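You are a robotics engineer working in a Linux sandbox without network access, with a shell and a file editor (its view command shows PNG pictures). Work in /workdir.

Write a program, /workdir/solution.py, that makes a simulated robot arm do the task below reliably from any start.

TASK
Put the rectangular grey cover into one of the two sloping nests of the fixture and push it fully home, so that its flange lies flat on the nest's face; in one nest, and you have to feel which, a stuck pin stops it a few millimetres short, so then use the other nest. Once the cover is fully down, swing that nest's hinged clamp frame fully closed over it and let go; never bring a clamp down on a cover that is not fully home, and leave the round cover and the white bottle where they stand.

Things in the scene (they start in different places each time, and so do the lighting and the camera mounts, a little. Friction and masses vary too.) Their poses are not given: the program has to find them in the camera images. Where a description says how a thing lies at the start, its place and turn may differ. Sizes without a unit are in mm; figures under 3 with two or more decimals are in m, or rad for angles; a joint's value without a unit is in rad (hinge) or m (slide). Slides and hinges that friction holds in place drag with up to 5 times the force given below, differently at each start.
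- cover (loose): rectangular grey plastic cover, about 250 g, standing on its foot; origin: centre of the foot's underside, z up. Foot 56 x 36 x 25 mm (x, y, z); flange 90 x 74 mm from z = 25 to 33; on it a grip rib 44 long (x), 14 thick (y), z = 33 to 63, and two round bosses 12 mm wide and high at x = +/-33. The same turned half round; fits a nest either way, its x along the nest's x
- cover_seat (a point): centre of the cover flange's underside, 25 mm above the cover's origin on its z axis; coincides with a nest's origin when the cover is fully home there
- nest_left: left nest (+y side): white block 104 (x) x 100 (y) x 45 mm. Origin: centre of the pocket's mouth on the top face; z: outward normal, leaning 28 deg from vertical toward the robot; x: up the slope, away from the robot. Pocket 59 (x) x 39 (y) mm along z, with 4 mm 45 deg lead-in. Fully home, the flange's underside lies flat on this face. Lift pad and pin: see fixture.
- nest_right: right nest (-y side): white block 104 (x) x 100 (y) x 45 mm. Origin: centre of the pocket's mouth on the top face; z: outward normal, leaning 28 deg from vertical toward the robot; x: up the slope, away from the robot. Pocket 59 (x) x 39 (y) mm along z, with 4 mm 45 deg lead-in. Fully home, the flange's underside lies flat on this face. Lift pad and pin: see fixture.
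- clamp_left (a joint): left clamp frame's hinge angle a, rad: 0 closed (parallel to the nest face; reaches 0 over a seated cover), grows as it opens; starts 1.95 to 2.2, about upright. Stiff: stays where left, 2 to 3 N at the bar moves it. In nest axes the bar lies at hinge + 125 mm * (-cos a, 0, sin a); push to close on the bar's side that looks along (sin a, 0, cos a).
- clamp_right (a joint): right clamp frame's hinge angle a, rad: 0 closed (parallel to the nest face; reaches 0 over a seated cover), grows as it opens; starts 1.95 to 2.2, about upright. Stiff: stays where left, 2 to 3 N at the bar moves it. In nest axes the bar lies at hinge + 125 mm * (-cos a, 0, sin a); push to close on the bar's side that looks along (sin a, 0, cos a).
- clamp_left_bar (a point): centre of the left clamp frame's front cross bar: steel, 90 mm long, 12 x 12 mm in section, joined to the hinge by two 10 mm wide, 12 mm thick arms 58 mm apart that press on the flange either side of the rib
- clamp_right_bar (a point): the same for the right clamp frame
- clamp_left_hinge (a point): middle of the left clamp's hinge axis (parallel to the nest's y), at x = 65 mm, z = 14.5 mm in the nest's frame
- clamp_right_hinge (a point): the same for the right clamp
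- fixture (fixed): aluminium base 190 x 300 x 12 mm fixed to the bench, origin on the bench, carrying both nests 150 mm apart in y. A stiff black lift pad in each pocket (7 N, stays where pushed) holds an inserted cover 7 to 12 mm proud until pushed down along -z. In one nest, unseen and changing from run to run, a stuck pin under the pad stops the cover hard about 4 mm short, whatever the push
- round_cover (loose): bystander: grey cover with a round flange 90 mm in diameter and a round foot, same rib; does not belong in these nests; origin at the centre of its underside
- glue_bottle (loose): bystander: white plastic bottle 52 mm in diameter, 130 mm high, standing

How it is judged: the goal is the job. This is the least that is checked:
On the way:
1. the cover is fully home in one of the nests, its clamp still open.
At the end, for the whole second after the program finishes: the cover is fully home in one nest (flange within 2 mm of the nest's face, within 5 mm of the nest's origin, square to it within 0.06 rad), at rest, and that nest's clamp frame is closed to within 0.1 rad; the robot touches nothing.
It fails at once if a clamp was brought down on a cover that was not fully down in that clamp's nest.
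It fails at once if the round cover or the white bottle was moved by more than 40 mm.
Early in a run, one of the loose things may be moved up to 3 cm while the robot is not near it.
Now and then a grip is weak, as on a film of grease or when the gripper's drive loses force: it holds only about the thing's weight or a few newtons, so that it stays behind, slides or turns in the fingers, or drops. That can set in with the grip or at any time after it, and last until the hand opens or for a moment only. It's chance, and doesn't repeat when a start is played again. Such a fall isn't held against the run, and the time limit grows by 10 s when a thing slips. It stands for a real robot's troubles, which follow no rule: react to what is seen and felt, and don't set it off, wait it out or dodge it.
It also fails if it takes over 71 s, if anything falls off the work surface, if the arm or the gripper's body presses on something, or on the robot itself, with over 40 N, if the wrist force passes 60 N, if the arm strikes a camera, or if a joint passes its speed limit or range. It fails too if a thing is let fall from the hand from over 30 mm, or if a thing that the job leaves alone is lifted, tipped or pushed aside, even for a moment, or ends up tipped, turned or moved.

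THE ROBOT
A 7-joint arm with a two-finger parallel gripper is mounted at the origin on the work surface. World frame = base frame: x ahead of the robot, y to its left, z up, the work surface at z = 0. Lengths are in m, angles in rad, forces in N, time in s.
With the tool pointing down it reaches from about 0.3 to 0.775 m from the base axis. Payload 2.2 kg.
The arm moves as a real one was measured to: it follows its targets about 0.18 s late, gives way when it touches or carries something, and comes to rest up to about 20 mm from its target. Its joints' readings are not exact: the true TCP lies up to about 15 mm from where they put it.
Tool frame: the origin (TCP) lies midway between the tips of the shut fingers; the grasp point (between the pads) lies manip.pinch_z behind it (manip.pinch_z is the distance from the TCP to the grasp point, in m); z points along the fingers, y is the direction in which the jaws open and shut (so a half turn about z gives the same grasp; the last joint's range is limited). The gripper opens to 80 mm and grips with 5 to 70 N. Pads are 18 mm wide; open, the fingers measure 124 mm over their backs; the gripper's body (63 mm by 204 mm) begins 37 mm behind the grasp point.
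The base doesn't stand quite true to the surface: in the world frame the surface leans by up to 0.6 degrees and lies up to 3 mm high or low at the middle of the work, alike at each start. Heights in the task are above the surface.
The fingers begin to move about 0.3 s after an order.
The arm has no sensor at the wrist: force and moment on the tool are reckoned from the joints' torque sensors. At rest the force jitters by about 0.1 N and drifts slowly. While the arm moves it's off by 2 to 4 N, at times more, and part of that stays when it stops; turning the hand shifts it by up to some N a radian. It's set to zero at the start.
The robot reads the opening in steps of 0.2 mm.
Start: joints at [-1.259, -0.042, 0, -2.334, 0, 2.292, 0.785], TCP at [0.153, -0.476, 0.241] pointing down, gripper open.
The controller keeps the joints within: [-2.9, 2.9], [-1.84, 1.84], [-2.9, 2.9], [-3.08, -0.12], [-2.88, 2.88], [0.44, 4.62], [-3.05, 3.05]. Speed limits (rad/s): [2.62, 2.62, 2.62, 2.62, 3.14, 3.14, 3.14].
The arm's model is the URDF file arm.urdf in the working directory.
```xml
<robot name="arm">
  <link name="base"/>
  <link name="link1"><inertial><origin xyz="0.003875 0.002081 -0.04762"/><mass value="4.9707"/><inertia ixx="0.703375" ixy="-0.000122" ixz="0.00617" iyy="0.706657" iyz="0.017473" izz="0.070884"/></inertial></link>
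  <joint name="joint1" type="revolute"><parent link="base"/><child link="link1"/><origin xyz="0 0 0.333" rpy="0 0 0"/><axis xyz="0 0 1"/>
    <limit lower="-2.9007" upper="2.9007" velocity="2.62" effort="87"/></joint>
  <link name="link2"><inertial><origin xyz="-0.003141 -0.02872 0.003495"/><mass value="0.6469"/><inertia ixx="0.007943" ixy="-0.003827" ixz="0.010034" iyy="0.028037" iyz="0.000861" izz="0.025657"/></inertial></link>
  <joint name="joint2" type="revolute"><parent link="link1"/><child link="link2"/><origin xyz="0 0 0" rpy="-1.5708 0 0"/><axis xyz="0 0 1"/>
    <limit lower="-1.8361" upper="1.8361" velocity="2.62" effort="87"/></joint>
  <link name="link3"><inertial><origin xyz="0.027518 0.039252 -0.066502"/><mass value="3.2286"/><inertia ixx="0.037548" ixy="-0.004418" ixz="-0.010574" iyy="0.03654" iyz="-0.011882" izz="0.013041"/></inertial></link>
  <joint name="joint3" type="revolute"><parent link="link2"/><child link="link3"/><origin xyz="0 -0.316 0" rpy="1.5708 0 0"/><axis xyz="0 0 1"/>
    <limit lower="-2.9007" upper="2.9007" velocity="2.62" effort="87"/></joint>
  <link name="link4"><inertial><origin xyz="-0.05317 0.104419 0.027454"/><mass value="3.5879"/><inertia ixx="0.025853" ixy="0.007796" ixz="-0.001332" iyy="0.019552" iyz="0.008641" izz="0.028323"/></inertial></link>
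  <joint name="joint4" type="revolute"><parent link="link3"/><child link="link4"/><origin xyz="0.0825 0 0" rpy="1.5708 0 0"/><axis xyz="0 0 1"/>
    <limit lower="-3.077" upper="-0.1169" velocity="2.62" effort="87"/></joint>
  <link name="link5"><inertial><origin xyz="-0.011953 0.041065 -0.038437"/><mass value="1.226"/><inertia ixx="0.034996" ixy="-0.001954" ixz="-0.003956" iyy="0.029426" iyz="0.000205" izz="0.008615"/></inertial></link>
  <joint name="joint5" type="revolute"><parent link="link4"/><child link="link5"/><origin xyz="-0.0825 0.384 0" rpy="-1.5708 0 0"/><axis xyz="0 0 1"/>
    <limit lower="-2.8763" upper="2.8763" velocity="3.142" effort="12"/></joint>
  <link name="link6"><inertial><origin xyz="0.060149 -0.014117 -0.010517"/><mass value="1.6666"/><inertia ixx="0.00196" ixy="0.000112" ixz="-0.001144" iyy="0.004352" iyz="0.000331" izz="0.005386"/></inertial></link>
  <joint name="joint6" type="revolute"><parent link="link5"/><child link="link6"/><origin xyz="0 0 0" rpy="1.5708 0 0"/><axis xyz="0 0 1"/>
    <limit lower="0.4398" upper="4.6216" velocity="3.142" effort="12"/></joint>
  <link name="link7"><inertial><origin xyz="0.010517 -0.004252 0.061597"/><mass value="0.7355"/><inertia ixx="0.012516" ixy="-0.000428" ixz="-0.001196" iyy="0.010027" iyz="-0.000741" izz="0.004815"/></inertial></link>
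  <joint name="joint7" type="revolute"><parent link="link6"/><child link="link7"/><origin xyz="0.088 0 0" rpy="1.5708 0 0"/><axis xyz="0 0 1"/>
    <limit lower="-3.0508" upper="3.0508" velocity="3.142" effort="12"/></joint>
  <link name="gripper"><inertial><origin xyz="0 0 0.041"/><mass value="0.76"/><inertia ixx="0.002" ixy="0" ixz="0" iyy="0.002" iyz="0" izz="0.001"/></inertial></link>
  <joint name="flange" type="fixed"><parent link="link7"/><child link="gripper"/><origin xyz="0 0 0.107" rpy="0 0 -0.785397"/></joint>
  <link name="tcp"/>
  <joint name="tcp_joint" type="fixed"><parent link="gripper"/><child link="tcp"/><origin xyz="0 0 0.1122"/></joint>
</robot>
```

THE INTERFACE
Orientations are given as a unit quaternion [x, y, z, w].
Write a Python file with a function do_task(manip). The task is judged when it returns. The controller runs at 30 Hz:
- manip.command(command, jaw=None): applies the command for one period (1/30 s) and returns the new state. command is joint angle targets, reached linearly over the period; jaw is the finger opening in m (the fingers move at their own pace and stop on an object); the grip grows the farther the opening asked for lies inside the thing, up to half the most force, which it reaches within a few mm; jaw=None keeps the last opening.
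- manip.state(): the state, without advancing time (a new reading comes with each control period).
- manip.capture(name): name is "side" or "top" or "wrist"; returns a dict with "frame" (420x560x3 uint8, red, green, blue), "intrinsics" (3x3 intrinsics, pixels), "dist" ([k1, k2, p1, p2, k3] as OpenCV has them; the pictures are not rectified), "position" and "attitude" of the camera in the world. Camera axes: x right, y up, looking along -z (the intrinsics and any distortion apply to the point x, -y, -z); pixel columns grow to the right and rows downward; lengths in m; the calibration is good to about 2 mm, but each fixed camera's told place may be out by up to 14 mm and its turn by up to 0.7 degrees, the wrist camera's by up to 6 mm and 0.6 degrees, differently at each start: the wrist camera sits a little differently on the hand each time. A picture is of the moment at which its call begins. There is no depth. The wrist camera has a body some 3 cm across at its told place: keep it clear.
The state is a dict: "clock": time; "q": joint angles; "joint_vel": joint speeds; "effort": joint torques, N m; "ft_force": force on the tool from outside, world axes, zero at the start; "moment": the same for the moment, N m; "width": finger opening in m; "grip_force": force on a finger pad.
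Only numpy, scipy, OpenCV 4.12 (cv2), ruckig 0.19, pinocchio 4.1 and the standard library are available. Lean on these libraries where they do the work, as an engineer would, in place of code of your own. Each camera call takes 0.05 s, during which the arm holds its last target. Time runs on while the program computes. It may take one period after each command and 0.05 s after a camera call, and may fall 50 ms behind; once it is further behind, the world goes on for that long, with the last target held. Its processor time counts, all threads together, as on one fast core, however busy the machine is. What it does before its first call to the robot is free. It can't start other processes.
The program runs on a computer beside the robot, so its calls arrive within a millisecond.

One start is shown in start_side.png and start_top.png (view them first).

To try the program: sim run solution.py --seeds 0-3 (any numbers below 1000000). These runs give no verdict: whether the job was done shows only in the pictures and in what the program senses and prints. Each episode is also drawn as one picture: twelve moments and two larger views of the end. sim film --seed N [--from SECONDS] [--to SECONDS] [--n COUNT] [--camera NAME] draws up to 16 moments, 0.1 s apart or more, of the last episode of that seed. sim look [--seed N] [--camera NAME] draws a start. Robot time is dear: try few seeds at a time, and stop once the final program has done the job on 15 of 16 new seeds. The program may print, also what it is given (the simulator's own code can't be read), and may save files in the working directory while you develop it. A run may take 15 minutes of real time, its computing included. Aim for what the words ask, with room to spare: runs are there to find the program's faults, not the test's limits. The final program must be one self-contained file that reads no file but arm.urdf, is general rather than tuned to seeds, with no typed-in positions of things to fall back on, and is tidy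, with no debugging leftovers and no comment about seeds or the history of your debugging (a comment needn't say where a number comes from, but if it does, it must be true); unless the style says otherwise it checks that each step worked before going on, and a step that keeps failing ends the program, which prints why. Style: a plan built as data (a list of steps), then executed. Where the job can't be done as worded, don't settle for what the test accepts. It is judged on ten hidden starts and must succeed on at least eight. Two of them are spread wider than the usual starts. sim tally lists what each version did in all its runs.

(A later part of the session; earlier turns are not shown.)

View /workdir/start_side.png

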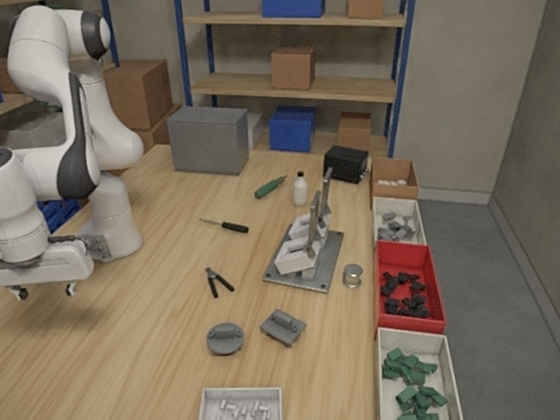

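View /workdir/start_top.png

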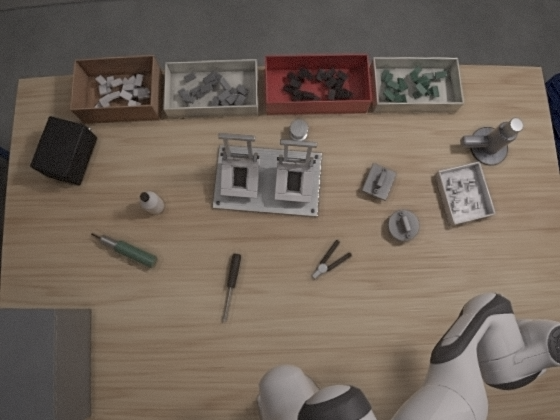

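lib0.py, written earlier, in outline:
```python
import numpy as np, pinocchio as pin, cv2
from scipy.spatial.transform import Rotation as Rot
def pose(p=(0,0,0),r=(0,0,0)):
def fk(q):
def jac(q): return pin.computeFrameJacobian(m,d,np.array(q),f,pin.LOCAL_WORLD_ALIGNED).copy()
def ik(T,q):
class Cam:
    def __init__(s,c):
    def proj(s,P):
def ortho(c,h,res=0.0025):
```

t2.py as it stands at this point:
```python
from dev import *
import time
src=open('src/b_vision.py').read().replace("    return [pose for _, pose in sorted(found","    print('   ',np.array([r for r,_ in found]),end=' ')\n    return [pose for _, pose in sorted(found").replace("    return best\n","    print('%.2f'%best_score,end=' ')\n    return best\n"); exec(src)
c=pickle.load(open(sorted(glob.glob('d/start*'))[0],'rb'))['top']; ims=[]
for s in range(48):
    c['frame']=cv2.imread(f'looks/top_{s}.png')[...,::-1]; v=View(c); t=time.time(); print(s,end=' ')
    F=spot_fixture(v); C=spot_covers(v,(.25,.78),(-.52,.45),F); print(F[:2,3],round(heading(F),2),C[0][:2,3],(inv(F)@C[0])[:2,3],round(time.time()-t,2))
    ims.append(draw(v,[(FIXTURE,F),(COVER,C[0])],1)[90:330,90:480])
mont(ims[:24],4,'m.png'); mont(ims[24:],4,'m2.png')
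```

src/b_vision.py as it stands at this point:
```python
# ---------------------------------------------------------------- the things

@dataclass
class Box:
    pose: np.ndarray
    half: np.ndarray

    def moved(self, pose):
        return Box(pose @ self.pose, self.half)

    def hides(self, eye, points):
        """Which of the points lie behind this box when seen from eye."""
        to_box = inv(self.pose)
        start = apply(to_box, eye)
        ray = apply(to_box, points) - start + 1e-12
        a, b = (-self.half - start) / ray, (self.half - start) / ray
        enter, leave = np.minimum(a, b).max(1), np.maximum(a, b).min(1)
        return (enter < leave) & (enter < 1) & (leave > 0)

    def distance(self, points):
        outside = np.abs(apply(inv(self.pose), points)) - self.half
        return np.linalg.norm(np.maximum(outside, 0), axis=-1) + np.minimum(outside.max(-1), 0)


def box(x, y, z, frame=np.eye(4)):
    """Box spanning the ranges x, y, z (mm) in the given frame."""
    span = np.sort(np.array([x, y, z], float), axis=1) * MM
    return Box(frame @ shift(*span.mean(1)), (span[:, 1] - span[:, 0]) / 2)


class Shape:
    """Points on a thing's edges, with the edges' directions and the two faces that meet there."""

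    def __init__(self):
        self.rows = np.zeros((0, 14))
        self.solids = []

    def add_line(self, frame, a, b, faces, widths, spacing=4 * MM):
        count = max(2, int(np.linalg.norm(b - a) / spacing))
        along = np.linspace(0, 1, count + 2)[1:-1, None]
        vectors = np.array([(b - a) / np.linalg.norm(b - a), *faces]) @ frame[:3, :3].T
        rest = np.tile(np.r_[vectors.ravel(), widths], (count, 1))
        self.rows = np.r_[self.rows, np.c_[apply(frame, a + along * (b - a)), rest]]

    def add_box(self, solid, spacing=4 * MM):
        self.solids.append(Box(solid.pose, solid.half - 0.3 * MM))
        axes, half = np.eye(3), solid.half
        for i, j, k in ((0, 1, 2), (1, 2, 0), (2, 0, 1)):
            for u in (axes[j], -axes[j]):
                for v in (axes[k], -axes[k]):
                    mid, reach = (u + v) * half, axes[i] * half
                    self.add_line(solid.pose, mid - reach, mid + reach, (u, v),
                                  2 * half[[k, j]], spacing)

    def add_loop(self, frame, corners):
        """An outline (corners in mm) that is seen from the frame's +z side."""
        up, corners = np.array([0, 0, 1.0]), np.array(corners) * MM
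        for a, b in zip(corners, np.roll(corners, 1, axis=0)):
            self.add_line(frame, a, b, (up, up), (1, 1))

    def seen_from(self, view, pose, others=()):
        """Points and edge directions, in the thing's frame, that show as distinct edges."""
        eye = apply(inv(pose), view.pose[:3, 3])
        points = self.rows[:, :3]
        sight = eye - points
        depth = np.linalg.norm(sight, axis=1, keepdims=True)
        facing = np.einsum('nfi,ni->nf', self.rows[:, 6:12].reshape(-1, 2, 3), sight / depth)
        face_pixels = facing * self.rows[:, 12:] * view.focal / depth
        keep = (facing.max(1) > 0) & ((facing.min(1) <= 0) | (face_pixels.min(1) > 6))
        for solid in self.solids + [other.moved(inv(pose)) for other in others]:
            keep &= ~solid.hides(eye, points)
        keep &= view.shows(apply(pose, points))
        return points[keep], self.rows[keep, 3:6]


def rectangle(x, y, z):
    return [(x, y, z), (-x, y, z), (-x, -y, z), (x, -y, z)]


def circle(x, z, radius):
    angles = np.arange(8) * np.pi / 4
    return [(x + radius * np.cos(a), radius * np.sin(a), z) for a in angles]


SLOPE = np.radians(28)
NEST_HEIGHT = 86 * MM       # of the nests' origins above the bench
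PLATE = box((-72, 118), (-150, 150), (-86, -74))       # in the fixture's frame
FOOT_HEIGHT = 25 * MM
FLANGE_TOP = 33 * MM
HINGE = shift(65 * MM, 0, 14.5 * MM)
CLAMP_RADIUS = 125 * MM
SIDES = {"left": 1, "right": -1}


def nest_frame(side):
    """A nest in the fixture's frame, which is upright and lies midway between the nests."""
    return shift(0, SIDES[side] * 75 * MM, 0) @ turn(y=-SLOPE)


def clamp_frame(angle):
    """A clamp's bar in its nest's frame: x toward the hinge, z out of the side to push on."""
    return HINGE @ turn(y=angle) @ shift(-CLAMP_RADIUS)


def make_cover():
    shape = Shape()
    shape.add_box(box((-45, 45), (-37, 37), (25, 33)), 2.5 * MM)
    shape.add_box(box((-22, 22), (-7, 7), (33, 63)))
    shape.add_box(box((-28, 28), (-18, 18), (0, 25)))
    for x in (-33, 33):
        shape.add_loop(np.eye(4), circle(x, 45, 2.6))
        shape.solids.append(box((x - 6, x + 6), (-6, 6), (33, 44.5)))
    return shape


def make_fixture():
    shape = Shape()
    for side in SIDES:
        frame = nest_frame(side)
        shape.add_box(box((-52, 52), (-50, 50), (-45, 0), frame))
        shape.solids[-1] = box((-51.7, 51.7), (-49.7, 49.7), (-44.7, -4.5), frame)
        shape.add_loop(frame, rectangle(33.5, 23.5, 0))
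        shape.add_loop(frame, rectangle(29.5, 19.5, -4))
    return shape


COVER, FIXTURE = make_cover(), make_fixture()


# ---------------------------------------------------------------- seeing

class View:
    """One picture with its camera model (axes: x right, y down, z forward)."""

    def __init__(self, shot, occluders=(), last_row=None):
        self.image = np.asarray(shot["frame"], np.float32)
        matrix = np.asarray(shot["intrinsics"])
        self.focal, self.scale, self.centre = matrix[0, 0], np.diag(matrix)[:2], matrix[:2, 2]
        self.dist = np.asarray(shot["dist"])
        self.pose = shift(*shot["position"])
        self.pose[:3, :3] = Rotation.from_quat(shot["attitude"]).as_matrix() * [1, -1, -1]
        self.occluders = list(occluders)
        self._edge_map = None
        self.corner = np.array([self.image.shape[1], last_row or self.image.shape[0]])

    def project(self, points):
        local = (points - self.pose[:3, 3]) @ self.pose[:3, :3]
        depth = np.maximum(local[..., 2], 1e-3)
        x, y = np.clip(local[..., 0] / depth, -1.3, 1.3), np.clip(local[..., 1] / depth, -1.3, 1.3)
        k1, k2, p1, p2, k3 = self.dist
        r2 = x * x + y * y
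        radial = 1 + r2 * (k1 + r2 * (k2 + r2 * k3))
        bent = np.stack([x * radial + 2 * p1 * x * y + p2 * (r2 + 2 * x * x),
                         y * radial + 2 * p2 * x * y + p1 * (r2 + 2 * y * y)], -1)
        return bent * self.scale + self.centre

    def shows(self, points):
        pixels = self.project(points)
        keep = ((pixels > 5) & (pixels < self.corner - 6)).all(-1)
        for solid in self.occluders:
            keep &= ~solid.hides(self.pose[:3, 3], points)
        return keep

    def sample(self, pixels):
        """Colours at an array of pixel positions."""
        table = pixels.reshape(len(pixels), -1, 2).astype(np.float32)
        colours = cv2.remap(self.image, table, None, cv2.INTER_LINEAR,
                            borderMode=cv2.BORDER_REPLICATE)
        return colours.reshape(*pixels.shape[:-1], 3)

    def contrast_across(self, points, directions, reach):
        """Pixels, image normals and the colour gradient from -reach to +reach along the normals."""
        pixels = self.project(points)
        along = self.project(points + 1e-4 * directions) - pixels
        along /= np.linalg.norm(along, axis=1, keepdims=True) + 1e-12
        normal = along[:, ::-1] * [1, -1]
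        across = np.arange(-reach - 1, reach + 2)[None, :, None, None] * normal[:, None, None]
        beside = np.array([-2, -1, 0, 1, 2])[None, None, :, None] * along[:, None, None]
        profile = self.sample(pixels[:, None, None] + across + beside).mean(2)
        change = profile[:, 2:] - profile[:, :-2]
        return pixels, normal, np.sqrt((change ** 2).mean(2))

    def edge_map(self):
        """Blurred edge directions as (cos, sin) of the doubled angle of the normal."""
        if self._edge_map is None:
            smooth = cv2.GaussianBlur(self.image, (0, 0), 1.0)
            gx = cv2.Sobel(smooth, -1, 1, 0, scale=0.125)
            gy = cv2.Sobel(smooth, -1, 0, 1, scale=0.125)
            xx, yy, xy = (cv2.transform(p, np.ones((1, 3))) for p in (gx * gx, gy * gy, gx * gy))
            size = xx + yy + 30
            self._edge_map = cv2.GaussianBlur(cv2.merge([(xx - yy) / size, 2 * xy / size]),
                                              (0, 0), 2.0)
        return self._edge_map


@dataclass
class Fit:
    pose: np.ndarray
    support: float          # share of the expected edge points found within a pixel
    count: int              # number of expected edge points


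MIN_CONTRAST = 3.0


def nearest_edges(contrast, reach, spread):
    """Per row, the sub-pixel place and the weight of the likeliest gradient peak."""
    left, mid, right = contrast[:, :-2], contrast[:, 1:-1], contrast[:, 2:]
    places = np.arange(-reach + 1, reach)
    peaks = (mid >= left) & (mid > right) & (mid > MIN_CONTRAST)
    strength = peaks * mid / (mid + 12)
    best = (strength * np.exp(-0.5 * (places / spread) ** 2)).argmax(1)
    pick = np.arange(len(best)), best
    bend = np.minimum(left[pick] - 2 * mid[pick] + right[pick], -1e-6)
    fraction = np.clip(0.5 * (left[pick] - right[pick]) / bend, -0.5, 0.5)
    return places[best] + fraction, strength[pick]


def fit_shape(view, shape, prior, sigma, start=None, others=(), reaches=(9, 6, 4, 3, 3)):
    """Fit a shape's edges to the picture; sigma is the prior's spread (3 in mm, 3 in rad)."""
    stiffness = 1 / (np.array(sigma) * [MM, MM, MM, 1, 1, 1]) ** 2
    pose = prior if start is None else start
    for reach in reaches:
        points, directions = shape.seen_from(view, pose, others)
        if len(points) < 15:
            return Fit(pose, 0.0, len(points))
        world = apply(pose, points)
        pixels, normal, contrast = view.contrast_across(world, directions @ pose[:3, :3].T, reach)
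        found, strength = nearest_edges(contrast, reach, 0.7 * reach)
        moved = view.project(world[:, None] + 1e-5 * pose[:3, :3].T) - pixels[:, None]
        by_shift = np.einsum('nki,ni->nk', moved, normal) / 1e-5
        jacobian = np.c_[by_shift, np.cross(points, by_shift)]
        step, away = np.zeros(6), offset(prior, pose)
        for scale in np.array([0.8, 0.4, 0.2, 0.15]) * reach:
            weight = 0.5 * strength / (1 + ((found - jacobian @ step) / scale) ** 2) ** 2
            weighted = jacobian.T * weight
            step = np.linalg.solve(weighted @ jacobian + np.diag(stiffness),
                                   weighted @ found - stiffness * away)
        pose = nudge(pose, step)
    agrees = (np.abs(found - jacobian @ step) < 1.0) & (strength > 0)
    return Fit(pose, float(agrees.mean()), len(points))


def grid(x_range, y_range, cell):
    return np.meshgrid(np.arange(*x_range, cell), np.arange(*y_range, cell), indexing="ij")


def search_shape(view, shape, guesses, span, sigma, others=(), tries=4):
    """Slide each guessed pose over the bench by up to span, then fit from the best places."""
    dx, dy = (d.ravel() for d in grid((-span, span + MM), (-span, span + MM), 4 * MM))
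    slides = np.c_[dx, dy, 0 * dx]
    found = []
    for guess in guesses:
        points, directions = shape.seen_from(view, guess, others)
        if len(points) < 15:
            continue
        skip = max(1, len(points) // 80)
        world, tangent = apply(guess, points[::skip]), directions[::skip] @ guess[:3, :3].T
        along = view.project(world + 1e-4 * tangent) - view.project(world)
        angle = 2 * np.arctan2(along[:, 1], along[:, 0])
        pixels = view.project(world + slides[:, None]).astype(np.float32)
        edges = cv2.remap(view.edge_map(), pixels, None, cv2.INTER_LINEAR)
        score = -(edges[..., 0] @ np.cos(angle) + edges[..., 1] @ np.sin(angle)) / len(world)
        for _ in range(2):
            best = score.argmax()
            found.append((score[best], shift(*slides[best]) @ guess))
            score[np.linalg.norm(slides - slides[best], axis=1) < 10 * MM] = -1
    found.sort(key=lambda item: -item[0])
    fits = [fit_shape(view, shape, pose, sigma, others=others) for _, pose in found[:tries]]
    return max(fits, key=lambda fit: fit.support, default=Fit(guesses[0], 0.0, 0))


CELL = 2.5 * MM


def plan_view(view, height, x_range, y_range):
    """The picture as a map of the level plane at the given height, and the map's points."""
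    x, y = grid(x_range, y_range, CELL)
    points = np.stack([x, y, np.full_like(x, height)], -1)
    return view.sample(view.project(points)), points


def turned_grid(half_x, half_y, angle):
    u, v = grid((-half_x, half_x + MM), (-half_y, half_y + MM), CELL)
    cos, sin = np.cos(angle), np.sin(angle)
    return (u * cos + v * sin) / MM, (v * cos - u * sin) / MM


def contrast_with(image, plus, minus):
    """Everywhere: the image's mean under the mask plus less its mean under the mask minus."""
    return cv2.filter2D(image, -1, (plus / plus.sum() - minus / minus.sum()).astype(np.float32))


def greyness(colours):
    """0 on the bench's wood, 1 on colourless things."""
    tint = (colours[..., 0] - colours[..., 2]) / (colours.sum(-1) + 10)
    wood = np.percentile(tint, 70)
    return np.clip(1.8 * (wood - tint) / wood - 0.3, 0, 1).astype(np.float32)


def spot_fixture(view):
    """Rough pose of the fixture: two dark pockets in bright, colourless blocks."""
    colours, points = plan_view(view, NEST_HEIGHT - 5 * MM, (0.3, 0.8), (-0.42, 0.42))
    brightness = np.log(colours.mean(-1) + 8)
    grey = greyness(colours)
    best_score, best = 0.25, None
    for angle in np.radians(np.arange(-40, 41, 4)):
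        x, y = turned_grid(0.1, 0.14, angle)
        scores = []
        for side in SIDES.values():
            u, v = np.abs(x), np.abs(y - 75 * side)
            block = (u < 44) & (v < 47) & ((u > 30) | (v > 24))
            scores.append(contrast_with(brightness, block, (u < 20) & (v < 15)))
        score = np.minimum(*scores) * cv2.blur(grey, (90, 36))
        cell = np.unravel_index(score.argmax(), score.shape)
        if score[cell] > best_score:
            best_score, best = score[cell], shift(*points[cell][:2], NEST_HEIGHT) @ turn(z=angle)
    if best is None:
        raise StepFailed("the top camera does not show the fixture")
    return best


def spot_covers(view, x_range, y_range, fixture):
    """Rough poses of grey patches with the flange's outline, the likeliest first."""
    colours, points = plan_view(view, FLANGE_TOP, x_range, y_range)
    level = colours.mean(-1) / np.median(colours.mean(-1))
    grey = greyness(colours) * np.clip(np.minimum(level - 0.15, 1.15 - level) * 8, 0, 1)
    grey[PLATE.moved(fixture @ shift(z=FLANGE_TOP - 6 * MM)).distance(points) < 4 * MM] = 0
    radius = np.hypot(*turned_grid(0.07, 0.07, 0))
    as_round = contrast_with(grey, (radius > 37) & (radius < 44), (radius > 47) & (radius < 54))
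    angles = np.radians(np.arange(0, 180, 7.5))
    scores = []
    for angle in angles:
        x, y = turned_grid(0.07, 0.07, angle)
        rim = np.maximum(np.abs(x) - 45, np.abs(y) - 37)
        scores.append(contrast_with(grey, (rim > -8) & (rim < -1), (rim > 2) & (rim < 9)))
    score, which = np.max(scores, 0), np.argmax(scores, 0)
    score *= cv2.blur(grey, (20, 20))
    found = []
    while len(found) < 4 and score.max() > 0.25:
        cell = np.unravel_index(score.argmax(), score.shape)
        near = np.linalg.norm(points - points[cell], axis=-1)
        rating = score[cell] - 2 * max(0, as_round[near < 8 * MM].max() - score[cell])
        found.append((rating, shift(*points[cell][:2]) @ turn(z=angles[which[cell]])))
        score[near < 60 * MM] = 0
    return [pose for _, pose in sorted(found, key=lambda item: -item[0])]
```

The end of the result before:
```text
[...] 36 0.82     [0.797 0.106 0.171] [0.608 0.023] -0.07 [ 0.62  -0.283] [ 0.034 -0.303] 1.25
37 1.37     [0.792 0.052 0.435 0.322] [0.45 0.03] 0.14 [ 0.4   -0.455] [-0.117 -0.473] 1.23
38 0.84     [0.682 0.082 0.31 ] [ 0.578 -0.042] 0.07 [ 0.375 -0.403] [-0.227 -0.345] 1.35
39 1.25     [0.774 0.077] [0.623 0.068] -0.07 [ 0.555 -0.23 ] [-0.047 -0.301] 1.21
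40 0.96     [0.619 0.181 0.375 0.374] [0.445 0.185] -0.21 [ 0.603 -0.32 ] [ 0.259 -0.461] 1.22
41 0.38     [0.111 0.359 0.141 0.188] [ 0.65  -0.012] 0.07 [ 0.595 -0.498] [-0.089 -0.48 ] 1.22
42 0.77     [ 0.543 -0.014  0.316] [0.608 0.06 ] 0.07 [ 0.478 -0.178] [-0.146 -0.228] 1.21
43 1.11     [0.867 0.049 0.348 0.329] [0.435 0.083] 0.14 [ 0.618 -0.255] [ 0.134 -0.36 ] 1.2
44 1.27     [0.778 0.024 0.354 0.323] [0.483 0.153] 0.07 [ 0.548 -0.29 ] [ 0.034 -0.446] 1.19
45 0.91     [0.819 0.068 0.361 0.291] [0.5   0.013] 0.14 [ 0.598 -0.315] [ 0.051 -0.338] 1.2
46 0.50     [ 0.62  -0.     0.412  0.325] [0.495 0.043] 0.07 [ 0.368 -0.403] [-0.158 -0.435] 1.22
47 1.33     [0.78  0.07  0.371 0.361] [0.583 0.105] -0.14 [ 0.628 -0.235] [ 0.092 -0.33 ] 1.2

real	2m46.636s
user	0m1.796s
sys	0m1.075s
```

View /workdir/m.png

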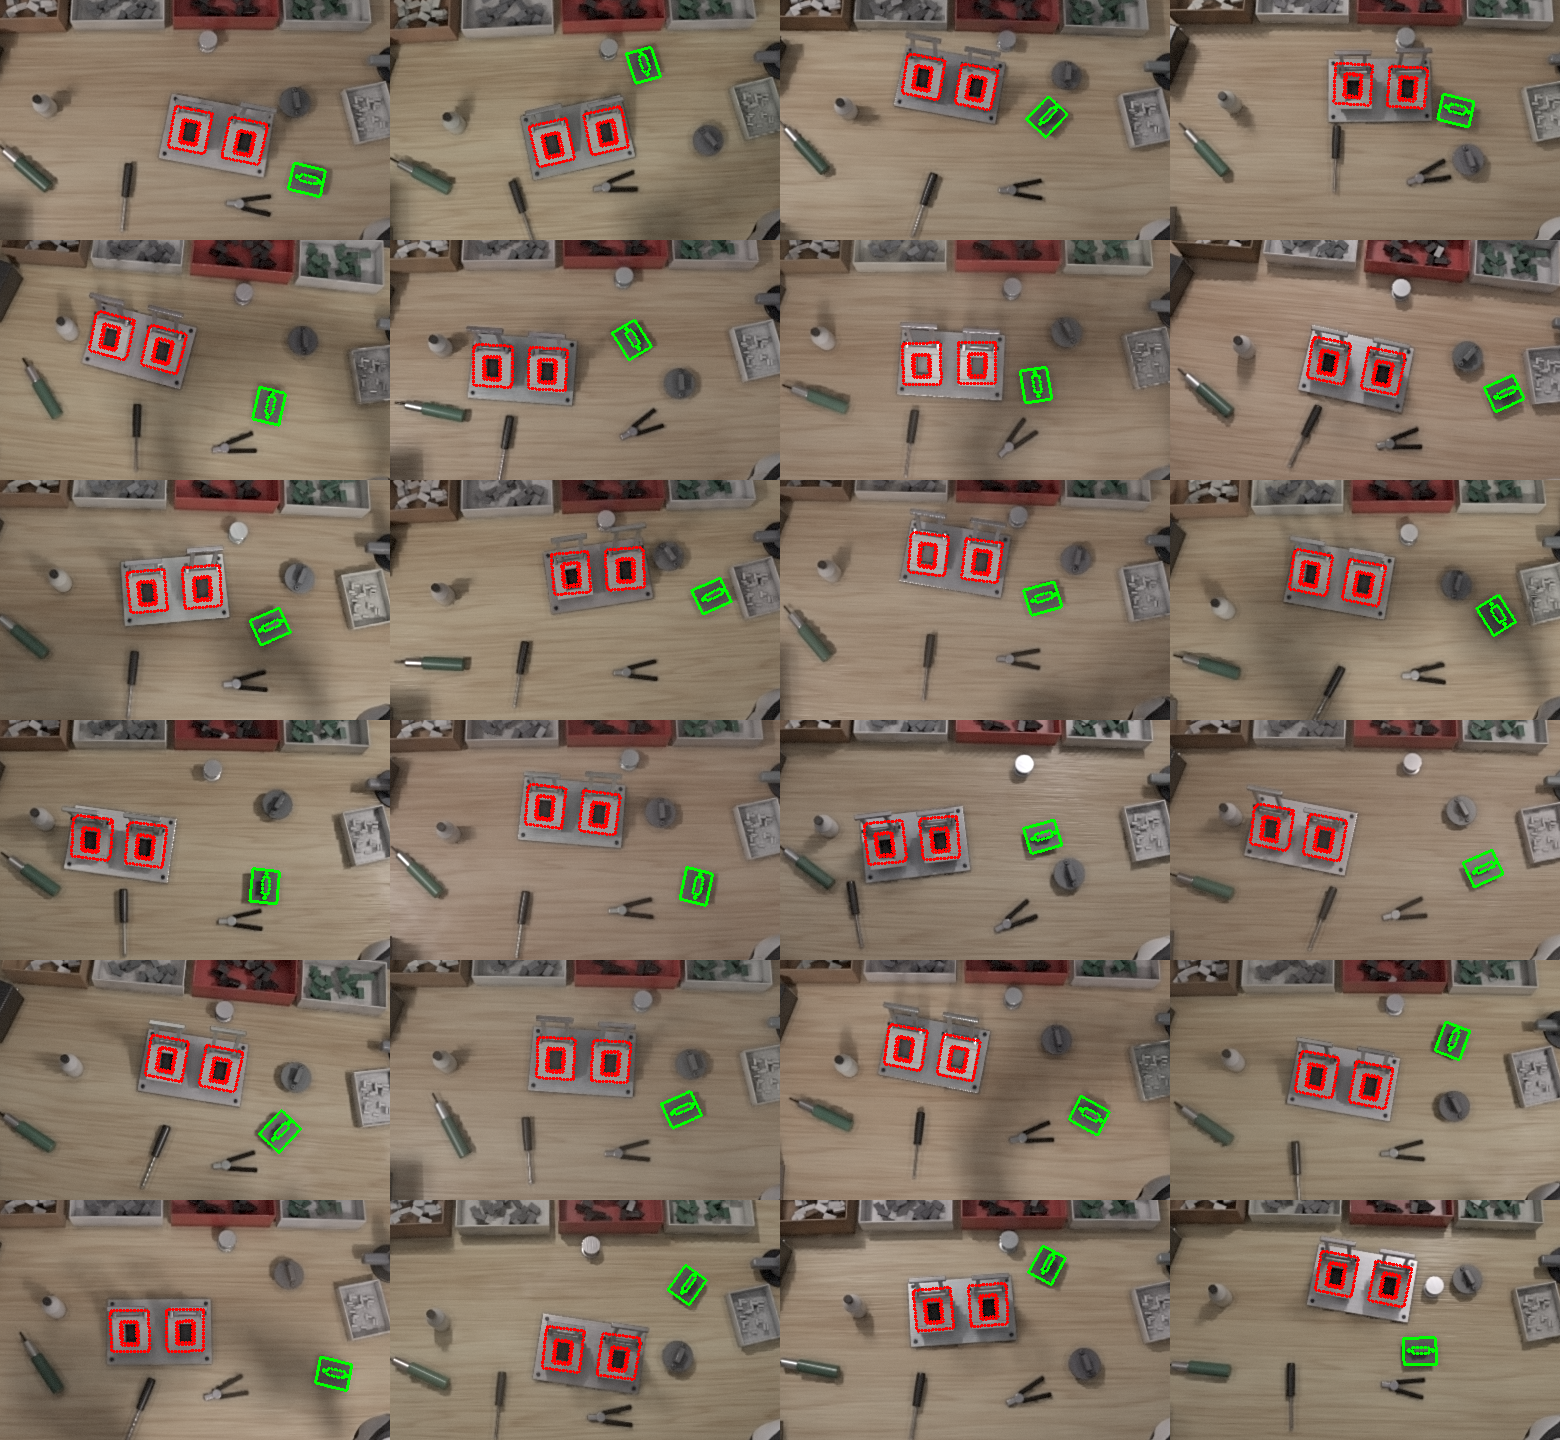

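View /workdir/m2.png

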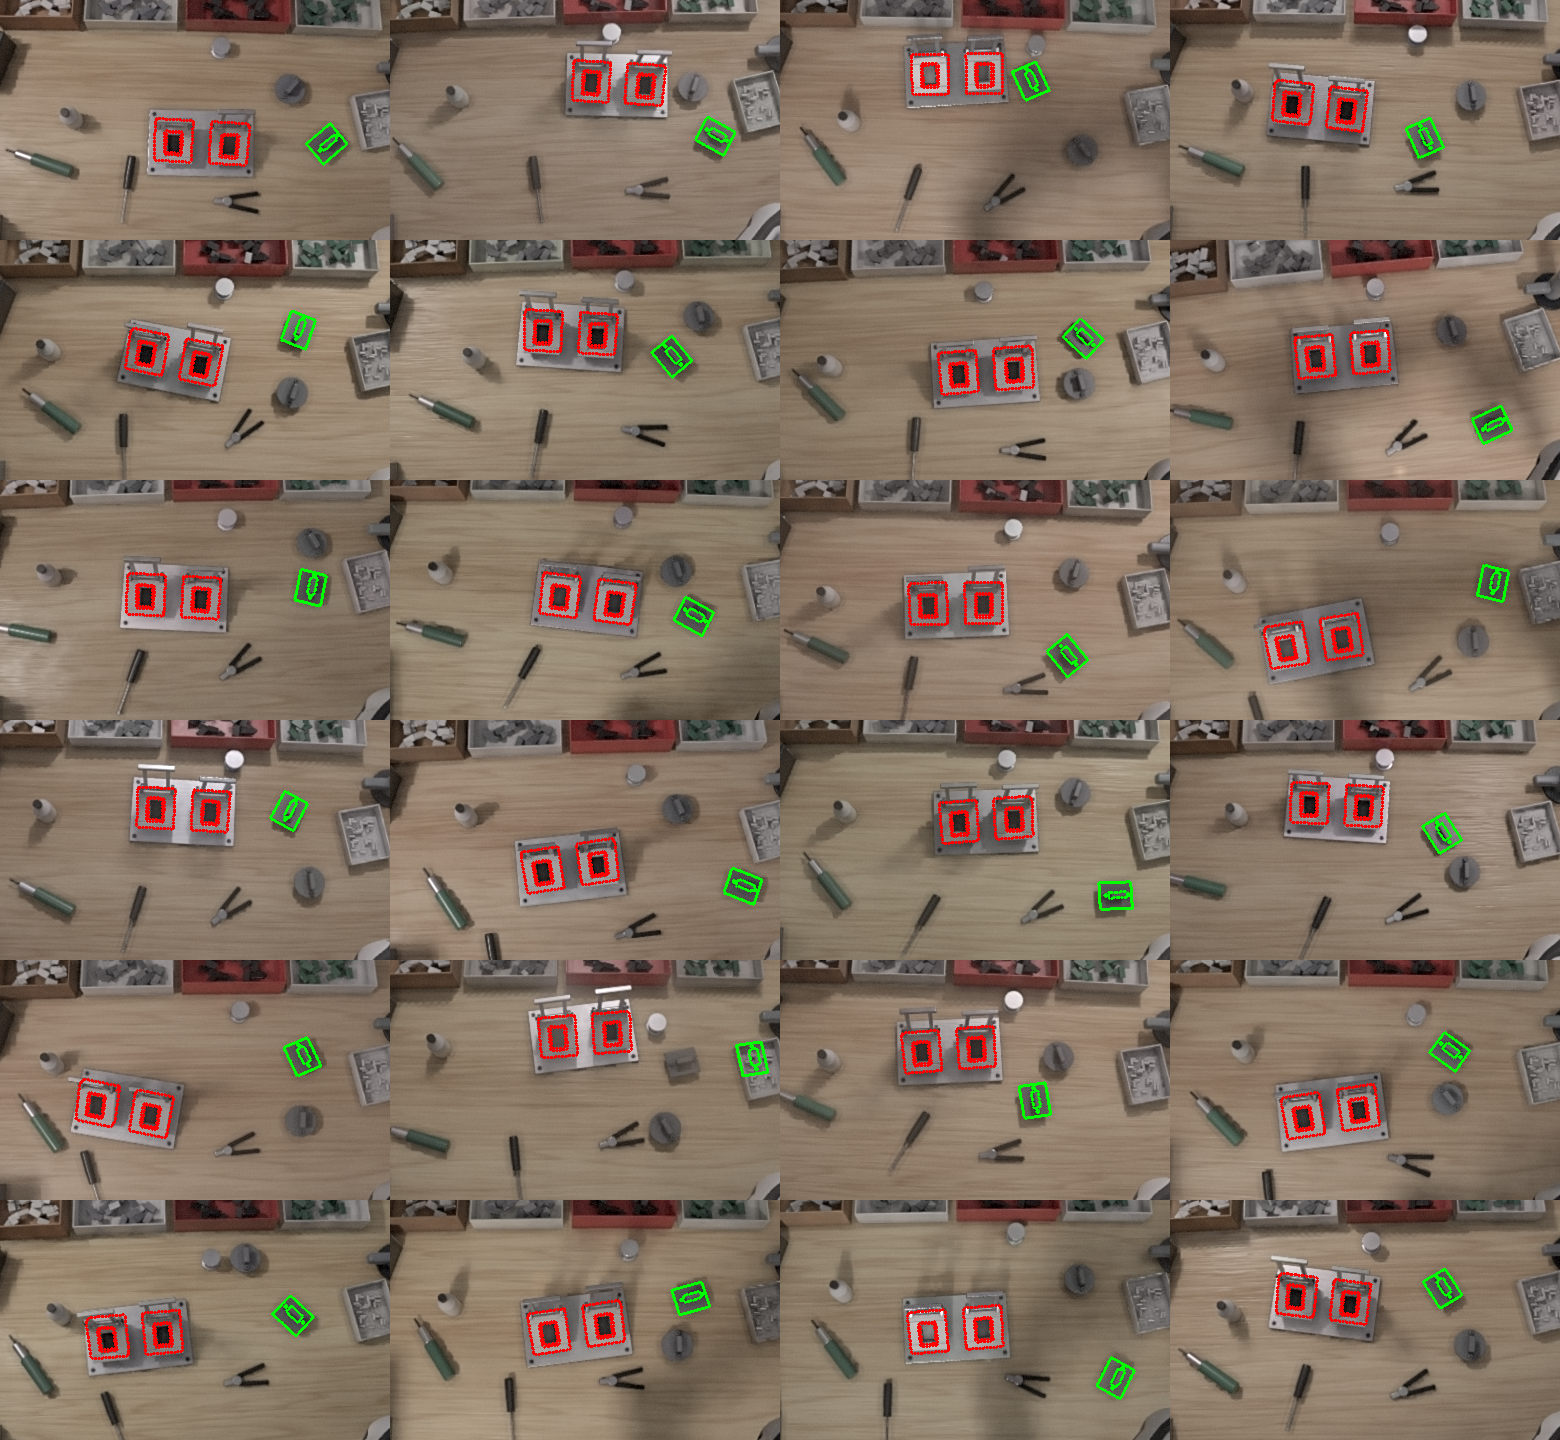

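```bash
cd /workdir; python - <<'E'
s=open('src/b_vision.py').read()
i=s.index('CELL = 2.5')
s=s[:i]+'''class PlanView:
    """A picture redrawn as a map of the level plane at a given height."""

    def __init__(self, view, height, x_range, y_range, cell):
        x, y = grid(x_range, y_range, cell)
        self.cell = cell
        self.points = np.stack([x, y, np.full_like(x, height)], -1)
        colours = view.sample(view.project(self.points))
        self.brightness = np.log(colours.mean(-1) + 8)
        tint = (colours[..., 0] - colours[..., 2]) / (colours.sum(-1) + 10)
        self.greyness = np.clip(1 - tint / np.percentile(tint, 70), 0, 1).astype(np.float32)

    def stencil(self, half_x, half_y, angle=0.0):
        """Coordinates in mm, turned by angle, of a patch of cells about its middle."""
        nx, ny = int(half_x / self.cell), int(half_y / self.cell)
        u, v = np.mgrid[-nx:nx + 1, -ny:ny + 1] * self.cell / MM
        return u * np.cos(angle) + v * np.sin(angle), v * np.cos(angle) - u * np.sin(angle)


def mean_under(image, mask):
    return cv2.filter2D(image, -1, (mask / mask.sum()).astype(np.float32))


def spot_fixture(view):
    """Rough pose of the fixture: two dark pockets in bright, colourless blocks."""
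    plan = PlanView(view, NEST_HEIGHT - 5 * MM, (0.3, 0.8), (-0.35, 0.42), 3 * MM)
    x, y = np.abs(plan.stencil(0.05, 0.05))
    block = (x < 42) & (y < 44) & ((x > 30) | (y > 24))
    pocket = mean_under(plan.brightness, block) - mean_under(plan.brightness, (x < 20) & (y < 14))
    pocket = np.maximum(pocket, 0) * mean_under(plan.greyness, block) ** 2
    pocket[pocket < cv2.dilate(pocket, np.ones((15, 15)))] = 0
    cells = np.argsort(-pocket, axis=None)[:12]
    peaks = list(zip(pocket.ravel()[cells], plan.points.reshape(-1, 3)[cells]))
    pairs = [(min(a, b), left, right) for a, left in peaks for b, right in peaks
             if abs(np.linalg.norm(left - right) - 0.15) < 0.012 and left[1] - right[1] > 0.1]
    if not pairs:
        raise StepFailed("the top camera does not show the fixture")
    _, left, right = max(pairs, key=lambda pair: pair[0])
    middle, across = (left + right) / 2, left - right
    return shift(*middle[:2], NEST_HEIGHT) @ turn(z=np.arctan2(-across[0], across[1]))


def spot_covers(view, x_range, y_range, fixture):
    """Rough poses of dark grey patches with the flange's outline, the likeliest first."""
    plan = PlanView(view, FLANGE_TOP, x_range, y_range, 2 * MM)
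    darkness = np.median(plan.brightness) - plan.brightness
    likeness = np.clip(plan.greyness + np.clip(darkness, -1, 0.5), 0, 1.2) * (darkness < 1.5)
    likeness[PLATE.moved(fixture @ shift(z=FLANGE_TOP - 6 * MM)).distance(plan.points) < 0] = 0
    blob = (cv2.blur(likeness, (32, 32)) - 0.7 * cv2.blur(likeness, (70, 70)))
    blob *= cv2.blur(plan.greyness, (32, 32)) > 0.25

    angles = np.radians(np.arange(0, 180, 5))
    rays = np.linspace(0, 2 * np.pi, 60, endpoint=False)
    bearing = rays - angles[:, None]
    flange = 1 / np.maximum(np.abs(np.cos(bearing)) / 45, np.abs(np.sin(bearing)) / 37)
    outlines = np.r_[flange, np.full((1, len(rays)), 45.0)] * MM      # the last one is round
    slides = np.stack(grid((-5, 6), (-5, 6), 1), -1).reshape(-1, 2)

    def along(centres, radii):
        cells = centres[:, None, None] + (radii / plan.cell)[..., None] * np.c_[np.cos(rays), np.sin(rays)]
        table = cells[..., ::-1].reshape(-1, len(rays), 2).astype(np.float32)
        return cv2.remap(likeness, table, None, cv2.INTER_LINEAR).reshape(cells.shape[:-1])

    found = []
    while len(found) < 6 and blob.max() > 0.12:
        cell = np.unravel_index(blob.argmax(), blob.shape)
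        cv2.circle(blob, (int(cell[1]), int(cell[0])), 30, 0, -1)
        centres = slides + cell
        step = along(centres, outlines - 3.5 * MM) - along(centres, outlines + 3.5 * MM)
        score = np.clip(step, -0.5, 0.5).mean(-1) * 2
        place, angle = np.unravel_index(score[:, :-1].argmax(), score[:, :-1].shape)
        rating = score[place, angle] - 3 * max(0, score[:, -1].max() - score[place, angle])
        position = plan.points[0, 0, :2] + centres[place] * plan.cell
        found.append((rating, shift(*position) @ turn(z=angles[angle])))
    return [pose for _, pose in sorted(found, key=lambda item: -item[0])]


'''
open('src/b_vision.py','w').write(s)
E
python t2.py
cat > ident3.py <<'E'
from lib0 import *
import pickle,glob
from scipy.optimize import least_squares
for p in sorted(glob.glob('d/p1_*')):
    log,S=pickle.load(open(p,'rb'))
    t=np.array([s['clock'] for _,s in log]); qc=np.array([c for c,_ in log]); q=np.array([s['q'] for _,s in log]); v=np.array([s['joint_vel'] for _,s in log])
    qc=np.clip(qc,[-2.9,-1.84,-2.9,-3.08,-2.88,.44,-3.05],[2.9,1.84,2.9,-.12,2.88,4.62,3.05])
    a=np.gradient(v,t,axis=0)
    tau=np.array([pin.rnea(m,d,q[i],v[i],a[i])-pin.computeGeneralizedGravity(m,d,q[i]) for i in range(len(t))])
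    J=np.array([jac(x) for x in q]); Z=np.array([fk(x)[:3,2] for x in q])
    def res(x):
        Jf=J.copy(); Jf[:,:3]+= np.cross(J[:,3:].transpose(0,2,1),(-x[0]*Z)[:,None]).transpose(0,2,1)
        Kx=np.diag([x[1]*100]*3+[x[2]]*3); Dx=np.diag([x[3]]*3+[x[4]]*3)
        K=np.diag([40,30,50,25,35,25,10])+Jf.transpose(0,2,1)@Kx@Jf; D=x[6]*np.diag([4,6,5,5,3,2,1])+Jf.transpose(0,2,1)@Dx@Jf
        qd=np.array([np.interp(t-x[5],t,qc[:,j]) for j in range(7)]).T
        r=(K@(qd-q)[...,None]-D@v[...,None])[...,0]-tau*x[7]-np.sign(v)*x[8:15]-x[15:22]-x[22]*a
        r=r*(abs(v)>.02)
        return np.linalg.solve(K,r[...,None])[...,0]*100
    s=least_squares(lambda x:res(x).ravel(),np.r_[.11,7.5,15,37,2,.1,1,1,np.ones(7),np.zeros(7),0],loss='soft_l1',f_scale=.3)
    print(s.x[:8],'\n',s.x[8:15],'\n',s.x[15:],'\n',res(s.x).std(0))
E
python ident3.py
```

```text
0     [ 0.877 -0.383  0.279  0.556  0.226  0.535] [ 0.482 -0.066] -0.18 [ 0.364 -0.322] [-0.069 -0.273] 0.17
1     [-0.283  0.962  0.472  0.562  0.527  0.312] [0.474 0.009] 0.21 [ 0.698 -0.184] [ 0.179 -0.235] 0.16
2     [-0.166  0.955  0.344  0.268  0.682  0.495] [0.632 0.061] -0.19 [ 0.546 -0.214] [-0.033 -0.286] 0.16
3     [-0.135  0.919  0.396  0.286  0.377  0.201] [ 0.614 -0.051] -0.02 [ 0.562 -0.27 ] [-0.047 -0.22 ] 0.15
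4     [ 0.951 -0.148  0.365  0.277  0.318  0.286] [0.569 0.153] -0.27 [ 0.406 -0.214] [-0.059 -0.397] 0.15
5     [-0.12   0.969  0.23   0.31   0.63   0.237] [0.5   0.168] -0.1 [ 0.596 -0.144] [ 0.128 -0.3  ] 0.15
6     [ 0.838 -0.401  0.358  0.16   0.504  0.527] [0.506 0.061] -0.06 [ 0.466 -0.18 ] [-0.025 -0.243] 0.16
7     [-0.182  0.954  0.363  0.268  0.429  0.212] [0.504 0.016] -0.21 [ 0.436 -0.4  ] [ 0.018 -0.421] 0.16
8     [0.017 0.91  0.312 0.303 0.235 0.568] [0.554 0.043] 0.06 [ 0.46 -0.22] [-0.11  -0.257] 0.16
9     [-0.078  0.907  0.276  0.609  0.289  0.495] [ 0.596 -0.048] 0.14 [ 0.546 -0.372] [-0.095 -0.313] 0.15
10     [0.007 0.897 0.238 0.225 0.62  0.521] [0.642 0.048] -0.16 [ 0.54  -0.202] [-0.06  -0.263] 0.16
11     [-0.232  0.872  0.398  0.161  0.213  0.455] [0.584 0.066] -0.19 [ 0.49  -0.382] [-0.008 -0.457] 0.15
12     [-0.05   0.955  0.281  0.343  0.223  0.388] [0.516 0.199] -0.16 [ 0.404 -0.2  ] [-0.048 -0.412] 0.16
13     [-0.103  0.897  0.277  0.232  0.556  0.305] [0.605 0.028] -0.1 [ 0.404 -0.322] [-0.163 -0.369] 0.15
14     [-0.083  0.901  0.34   0.228  0.626  0.26 ] [0.519 0.157] 0.12 [ 0.542 -0.2  ] [-0.02  -0.357] 0.16
15     [0.144 0.648 0.487 0.262 0.3   0.142] [0.545 0.174] -0.23 [ 0.448 -0.34 ] [ 0.023 -0.522] 0.15
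16     [0.065 0.842 0.262 0.251 0.184 0.548] [ 0.566 -0.006] -0.14 [ 0.39  -0.242] [-0.14  -0.258] 0.16
17     [-0.103  0.915  0.242  0.374  0.343  0.247] [ 0.575 -0.002] -0.1 [ 0.45 -0.28] [-0.095 -0.289] 0.15
18     [ 0.973 -0.508  0.371  0.408  0.255  0.207] [0.602 0.112] -0.23 [ 0.434 -0.33 ] [-0.065 -0.468] 0.16
19     [-0.026  0.977  0.332  0.429  0.49   0.116] [0.524 0.051] -0.18 [ 0.65  -0.264] [ 0.181 -0.286] 0.16
20     [ 0.791 -0.074  0.354  0.232  0.205  0.519] [0.495 0.087] -0.0 [ 0.38  -0.398] [-0.115 -0.485] 0.16
21     [-0.176  0.951  0.59   0.377  0.198  0.458] [ 0.431 -0.021] -0.14 [ 0.636 -0.308] [ 0.244 -0.255] 0.16
22     [-0.166  0.975  0.416  0.45   0.274  0.203] [0.554 0.027] 0.06 [ 0.698 -0.222] [ 0.129 -0.257] 0.16
23     [ 0.942 -0.043  0.521  0.632  0.313  0.427] [ 0.632 -0.005] -0.19 [ 0.448 -0.162] [-0.151 -0.188] 0.16
24     [-0.19   0.913  0.412  0.296  0.269  0.351] [ 0.456 -0.024] -0.04 [ 0.466 -0.384] [ 0.025 -0.359] 0.16
25     [0.764 0.    0.332 0.281 0.588 0.123] [ 0.626 -0.102] -0.06 [ 0.486 -0.378] [-0.122 -0.284] 0.15
26     [ 0.919 -0.021  0.386  0.257  0.23   0.267] [0.654 0.042] 0.08 [ 0.65  -0.172] [-0.021 -0.213] 0.16
27     [-0.115  0.927  0.42   0.405  0.204  0.254] [0.564 0.115] -0.12 [ 0.484 -0.178] [-0.043 -0.301] 0.23
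28     [-0.123  0.898  0.433  0.363  0.343  0.252] [0.528 0.051] -0.25 [ 0.622 -0.308] [ 0.18  -0.324] 0.16
29     [-0.179  0.955  0.39   0.299  0.231  0.209] [0.597 0.033] -0.12 [ 0.544 -0.258] [-0.017 -0.295] 0.15
30     [-0.039  0.908  0.397  0.281  0.343  0.517] [ 0.491 -0.039] 0.06 [ 0.598 -0.322] [ 0.09  -0.289] 0.16
31     [-0.205  0.93   0.438  0.54   0.137  0.288] [0.534 0.048] 0.08 [ 0.35 -0.36] [-0.218 -0.39 ] 0.16
32     [-0.188  0.957  0.235  0.541  0.211  0.286] [0.531 0.049] -0.08 [ 0.57  -0.342] [ 0.071 -0.386] 0.16
33     [-0.216  0.983  0.351  0.351  0.251  0.173] [ 0.525 -0.012] -0.12 [ 0.49  -0.318] [ 0.001 -0.307] 0.15
34     [0.04  0.782 0.33  0.251 0.527 0.45 ] [0.512 0.04 ] 0.02 [ 0.376 -0.262] [-0.142 -0.299] 0.16
35     [ 0.825 -0.108  0.231  0.353  0.176  0.288] [0.407 0.127] 0.19 [ 0.582 -0.378] [ 0.079 -0.529] 0.16
36     [-0.107  0.861  0.399  0.572  0.336  0.22 ] [0.608 0.019] -0.06 [ 0.62  -0.282] [ 0.031 -0.3  ] 0.16
37     [-0.268  0.962  0.382  0.423  0.219  0.269] [0.446 0.031] 0.1 [ 0.4   -0.456] [-0.096 -0.48 ] 0.15
38     [ 0.891 -0.134  0.413  0.322  0.224  0.344] [ 0.578 -0.045] 0.02 [ 0.376 -0.402] [-0.209 -0.352] 0.16
39     [-0.16   0.8    0.391  0.271  0.354  0.531] [0.623 0.066] -0.1 [ 0.552 -0.23 ] [-0.04  -0.301] 0.16
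40     [0.135 0.849 0.291 0.372 0.374 0.223] [0.449 0.184] -0.19 [ 0.602 -0.322] [ 0.244 -0.469] 0.16
41     [-0.094  0.666  0.477  0.573  0.176  0.259] [ 0.656 -0.011] 0.14 [ 0.584 -0.288] [-0.111 -0.264] 0.15
42     [ 0.788 -0.054  0.372  0.62   0.303  0.42 ] [0.611 0.058] 0.02 [ 0.476 -0.176] [-0.139 -0.231] 0.16
43     [-0.045  0.931  0.449  0.313  0.298  0.309] [0.432 0.085] 0.12 [ 0.618 -0.256] [ 0.142 -0.361] 0.16
44     [-0.283  0.966  0.298  0.583  0.265  0.266] [0.48  0.153] 0.08 [ 0.548 -0.29 ] [ 0.032 -0.447] 0.16
45     [-0.238  0.933  0.281  0.418  0.171  0.351] [0.498 0.013] 0.12 [ 0.598 -0.316] [ 0.058 -0.339] 0.15
46     [-0.509  0.748  0.375  0.53   0.274  0.285] [0.495 0.046] 0.08 [ 0.37 -0.4 ] [-0.16  -0.435] 0.16
47     [-0.209  0.98   0.447  0.381  0.246  0.282] [0.582 0.105] -0.12 [ 0.626 -0.234] [ 0.085 -0.331] 0.16
[ 0.127   3.7367 10.2096 24.8827  1.1611  0.0862  1.0014  0.9652] 
 [0.792  0.7172 0.8248 0.9389 0.586  0.4276 0.3842] 
 [-0.1561 -1.1072  0.2111  1.254  -0.0185  0.1957  0.0428  0.0036] 
 [1.7546 0.3413 0.4613 0.2185 0.2657 0.2939 1.079 ]
[ 0.1168  3.6089  9.4063 26.5433  1.0335  0.0833  0.985   0.923 ] 
 [0.7279 1.0165 1.077  0.9093 0.4557 0.4342 0.3615] 
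 [-0.1275 -0.8514 -0.0031  1.25   -0.2548  0.1565  0.0105  0.0193] 
 [0.1649 0.407  0.7009 0.1158 0.3032 0.247  0.3626]
```

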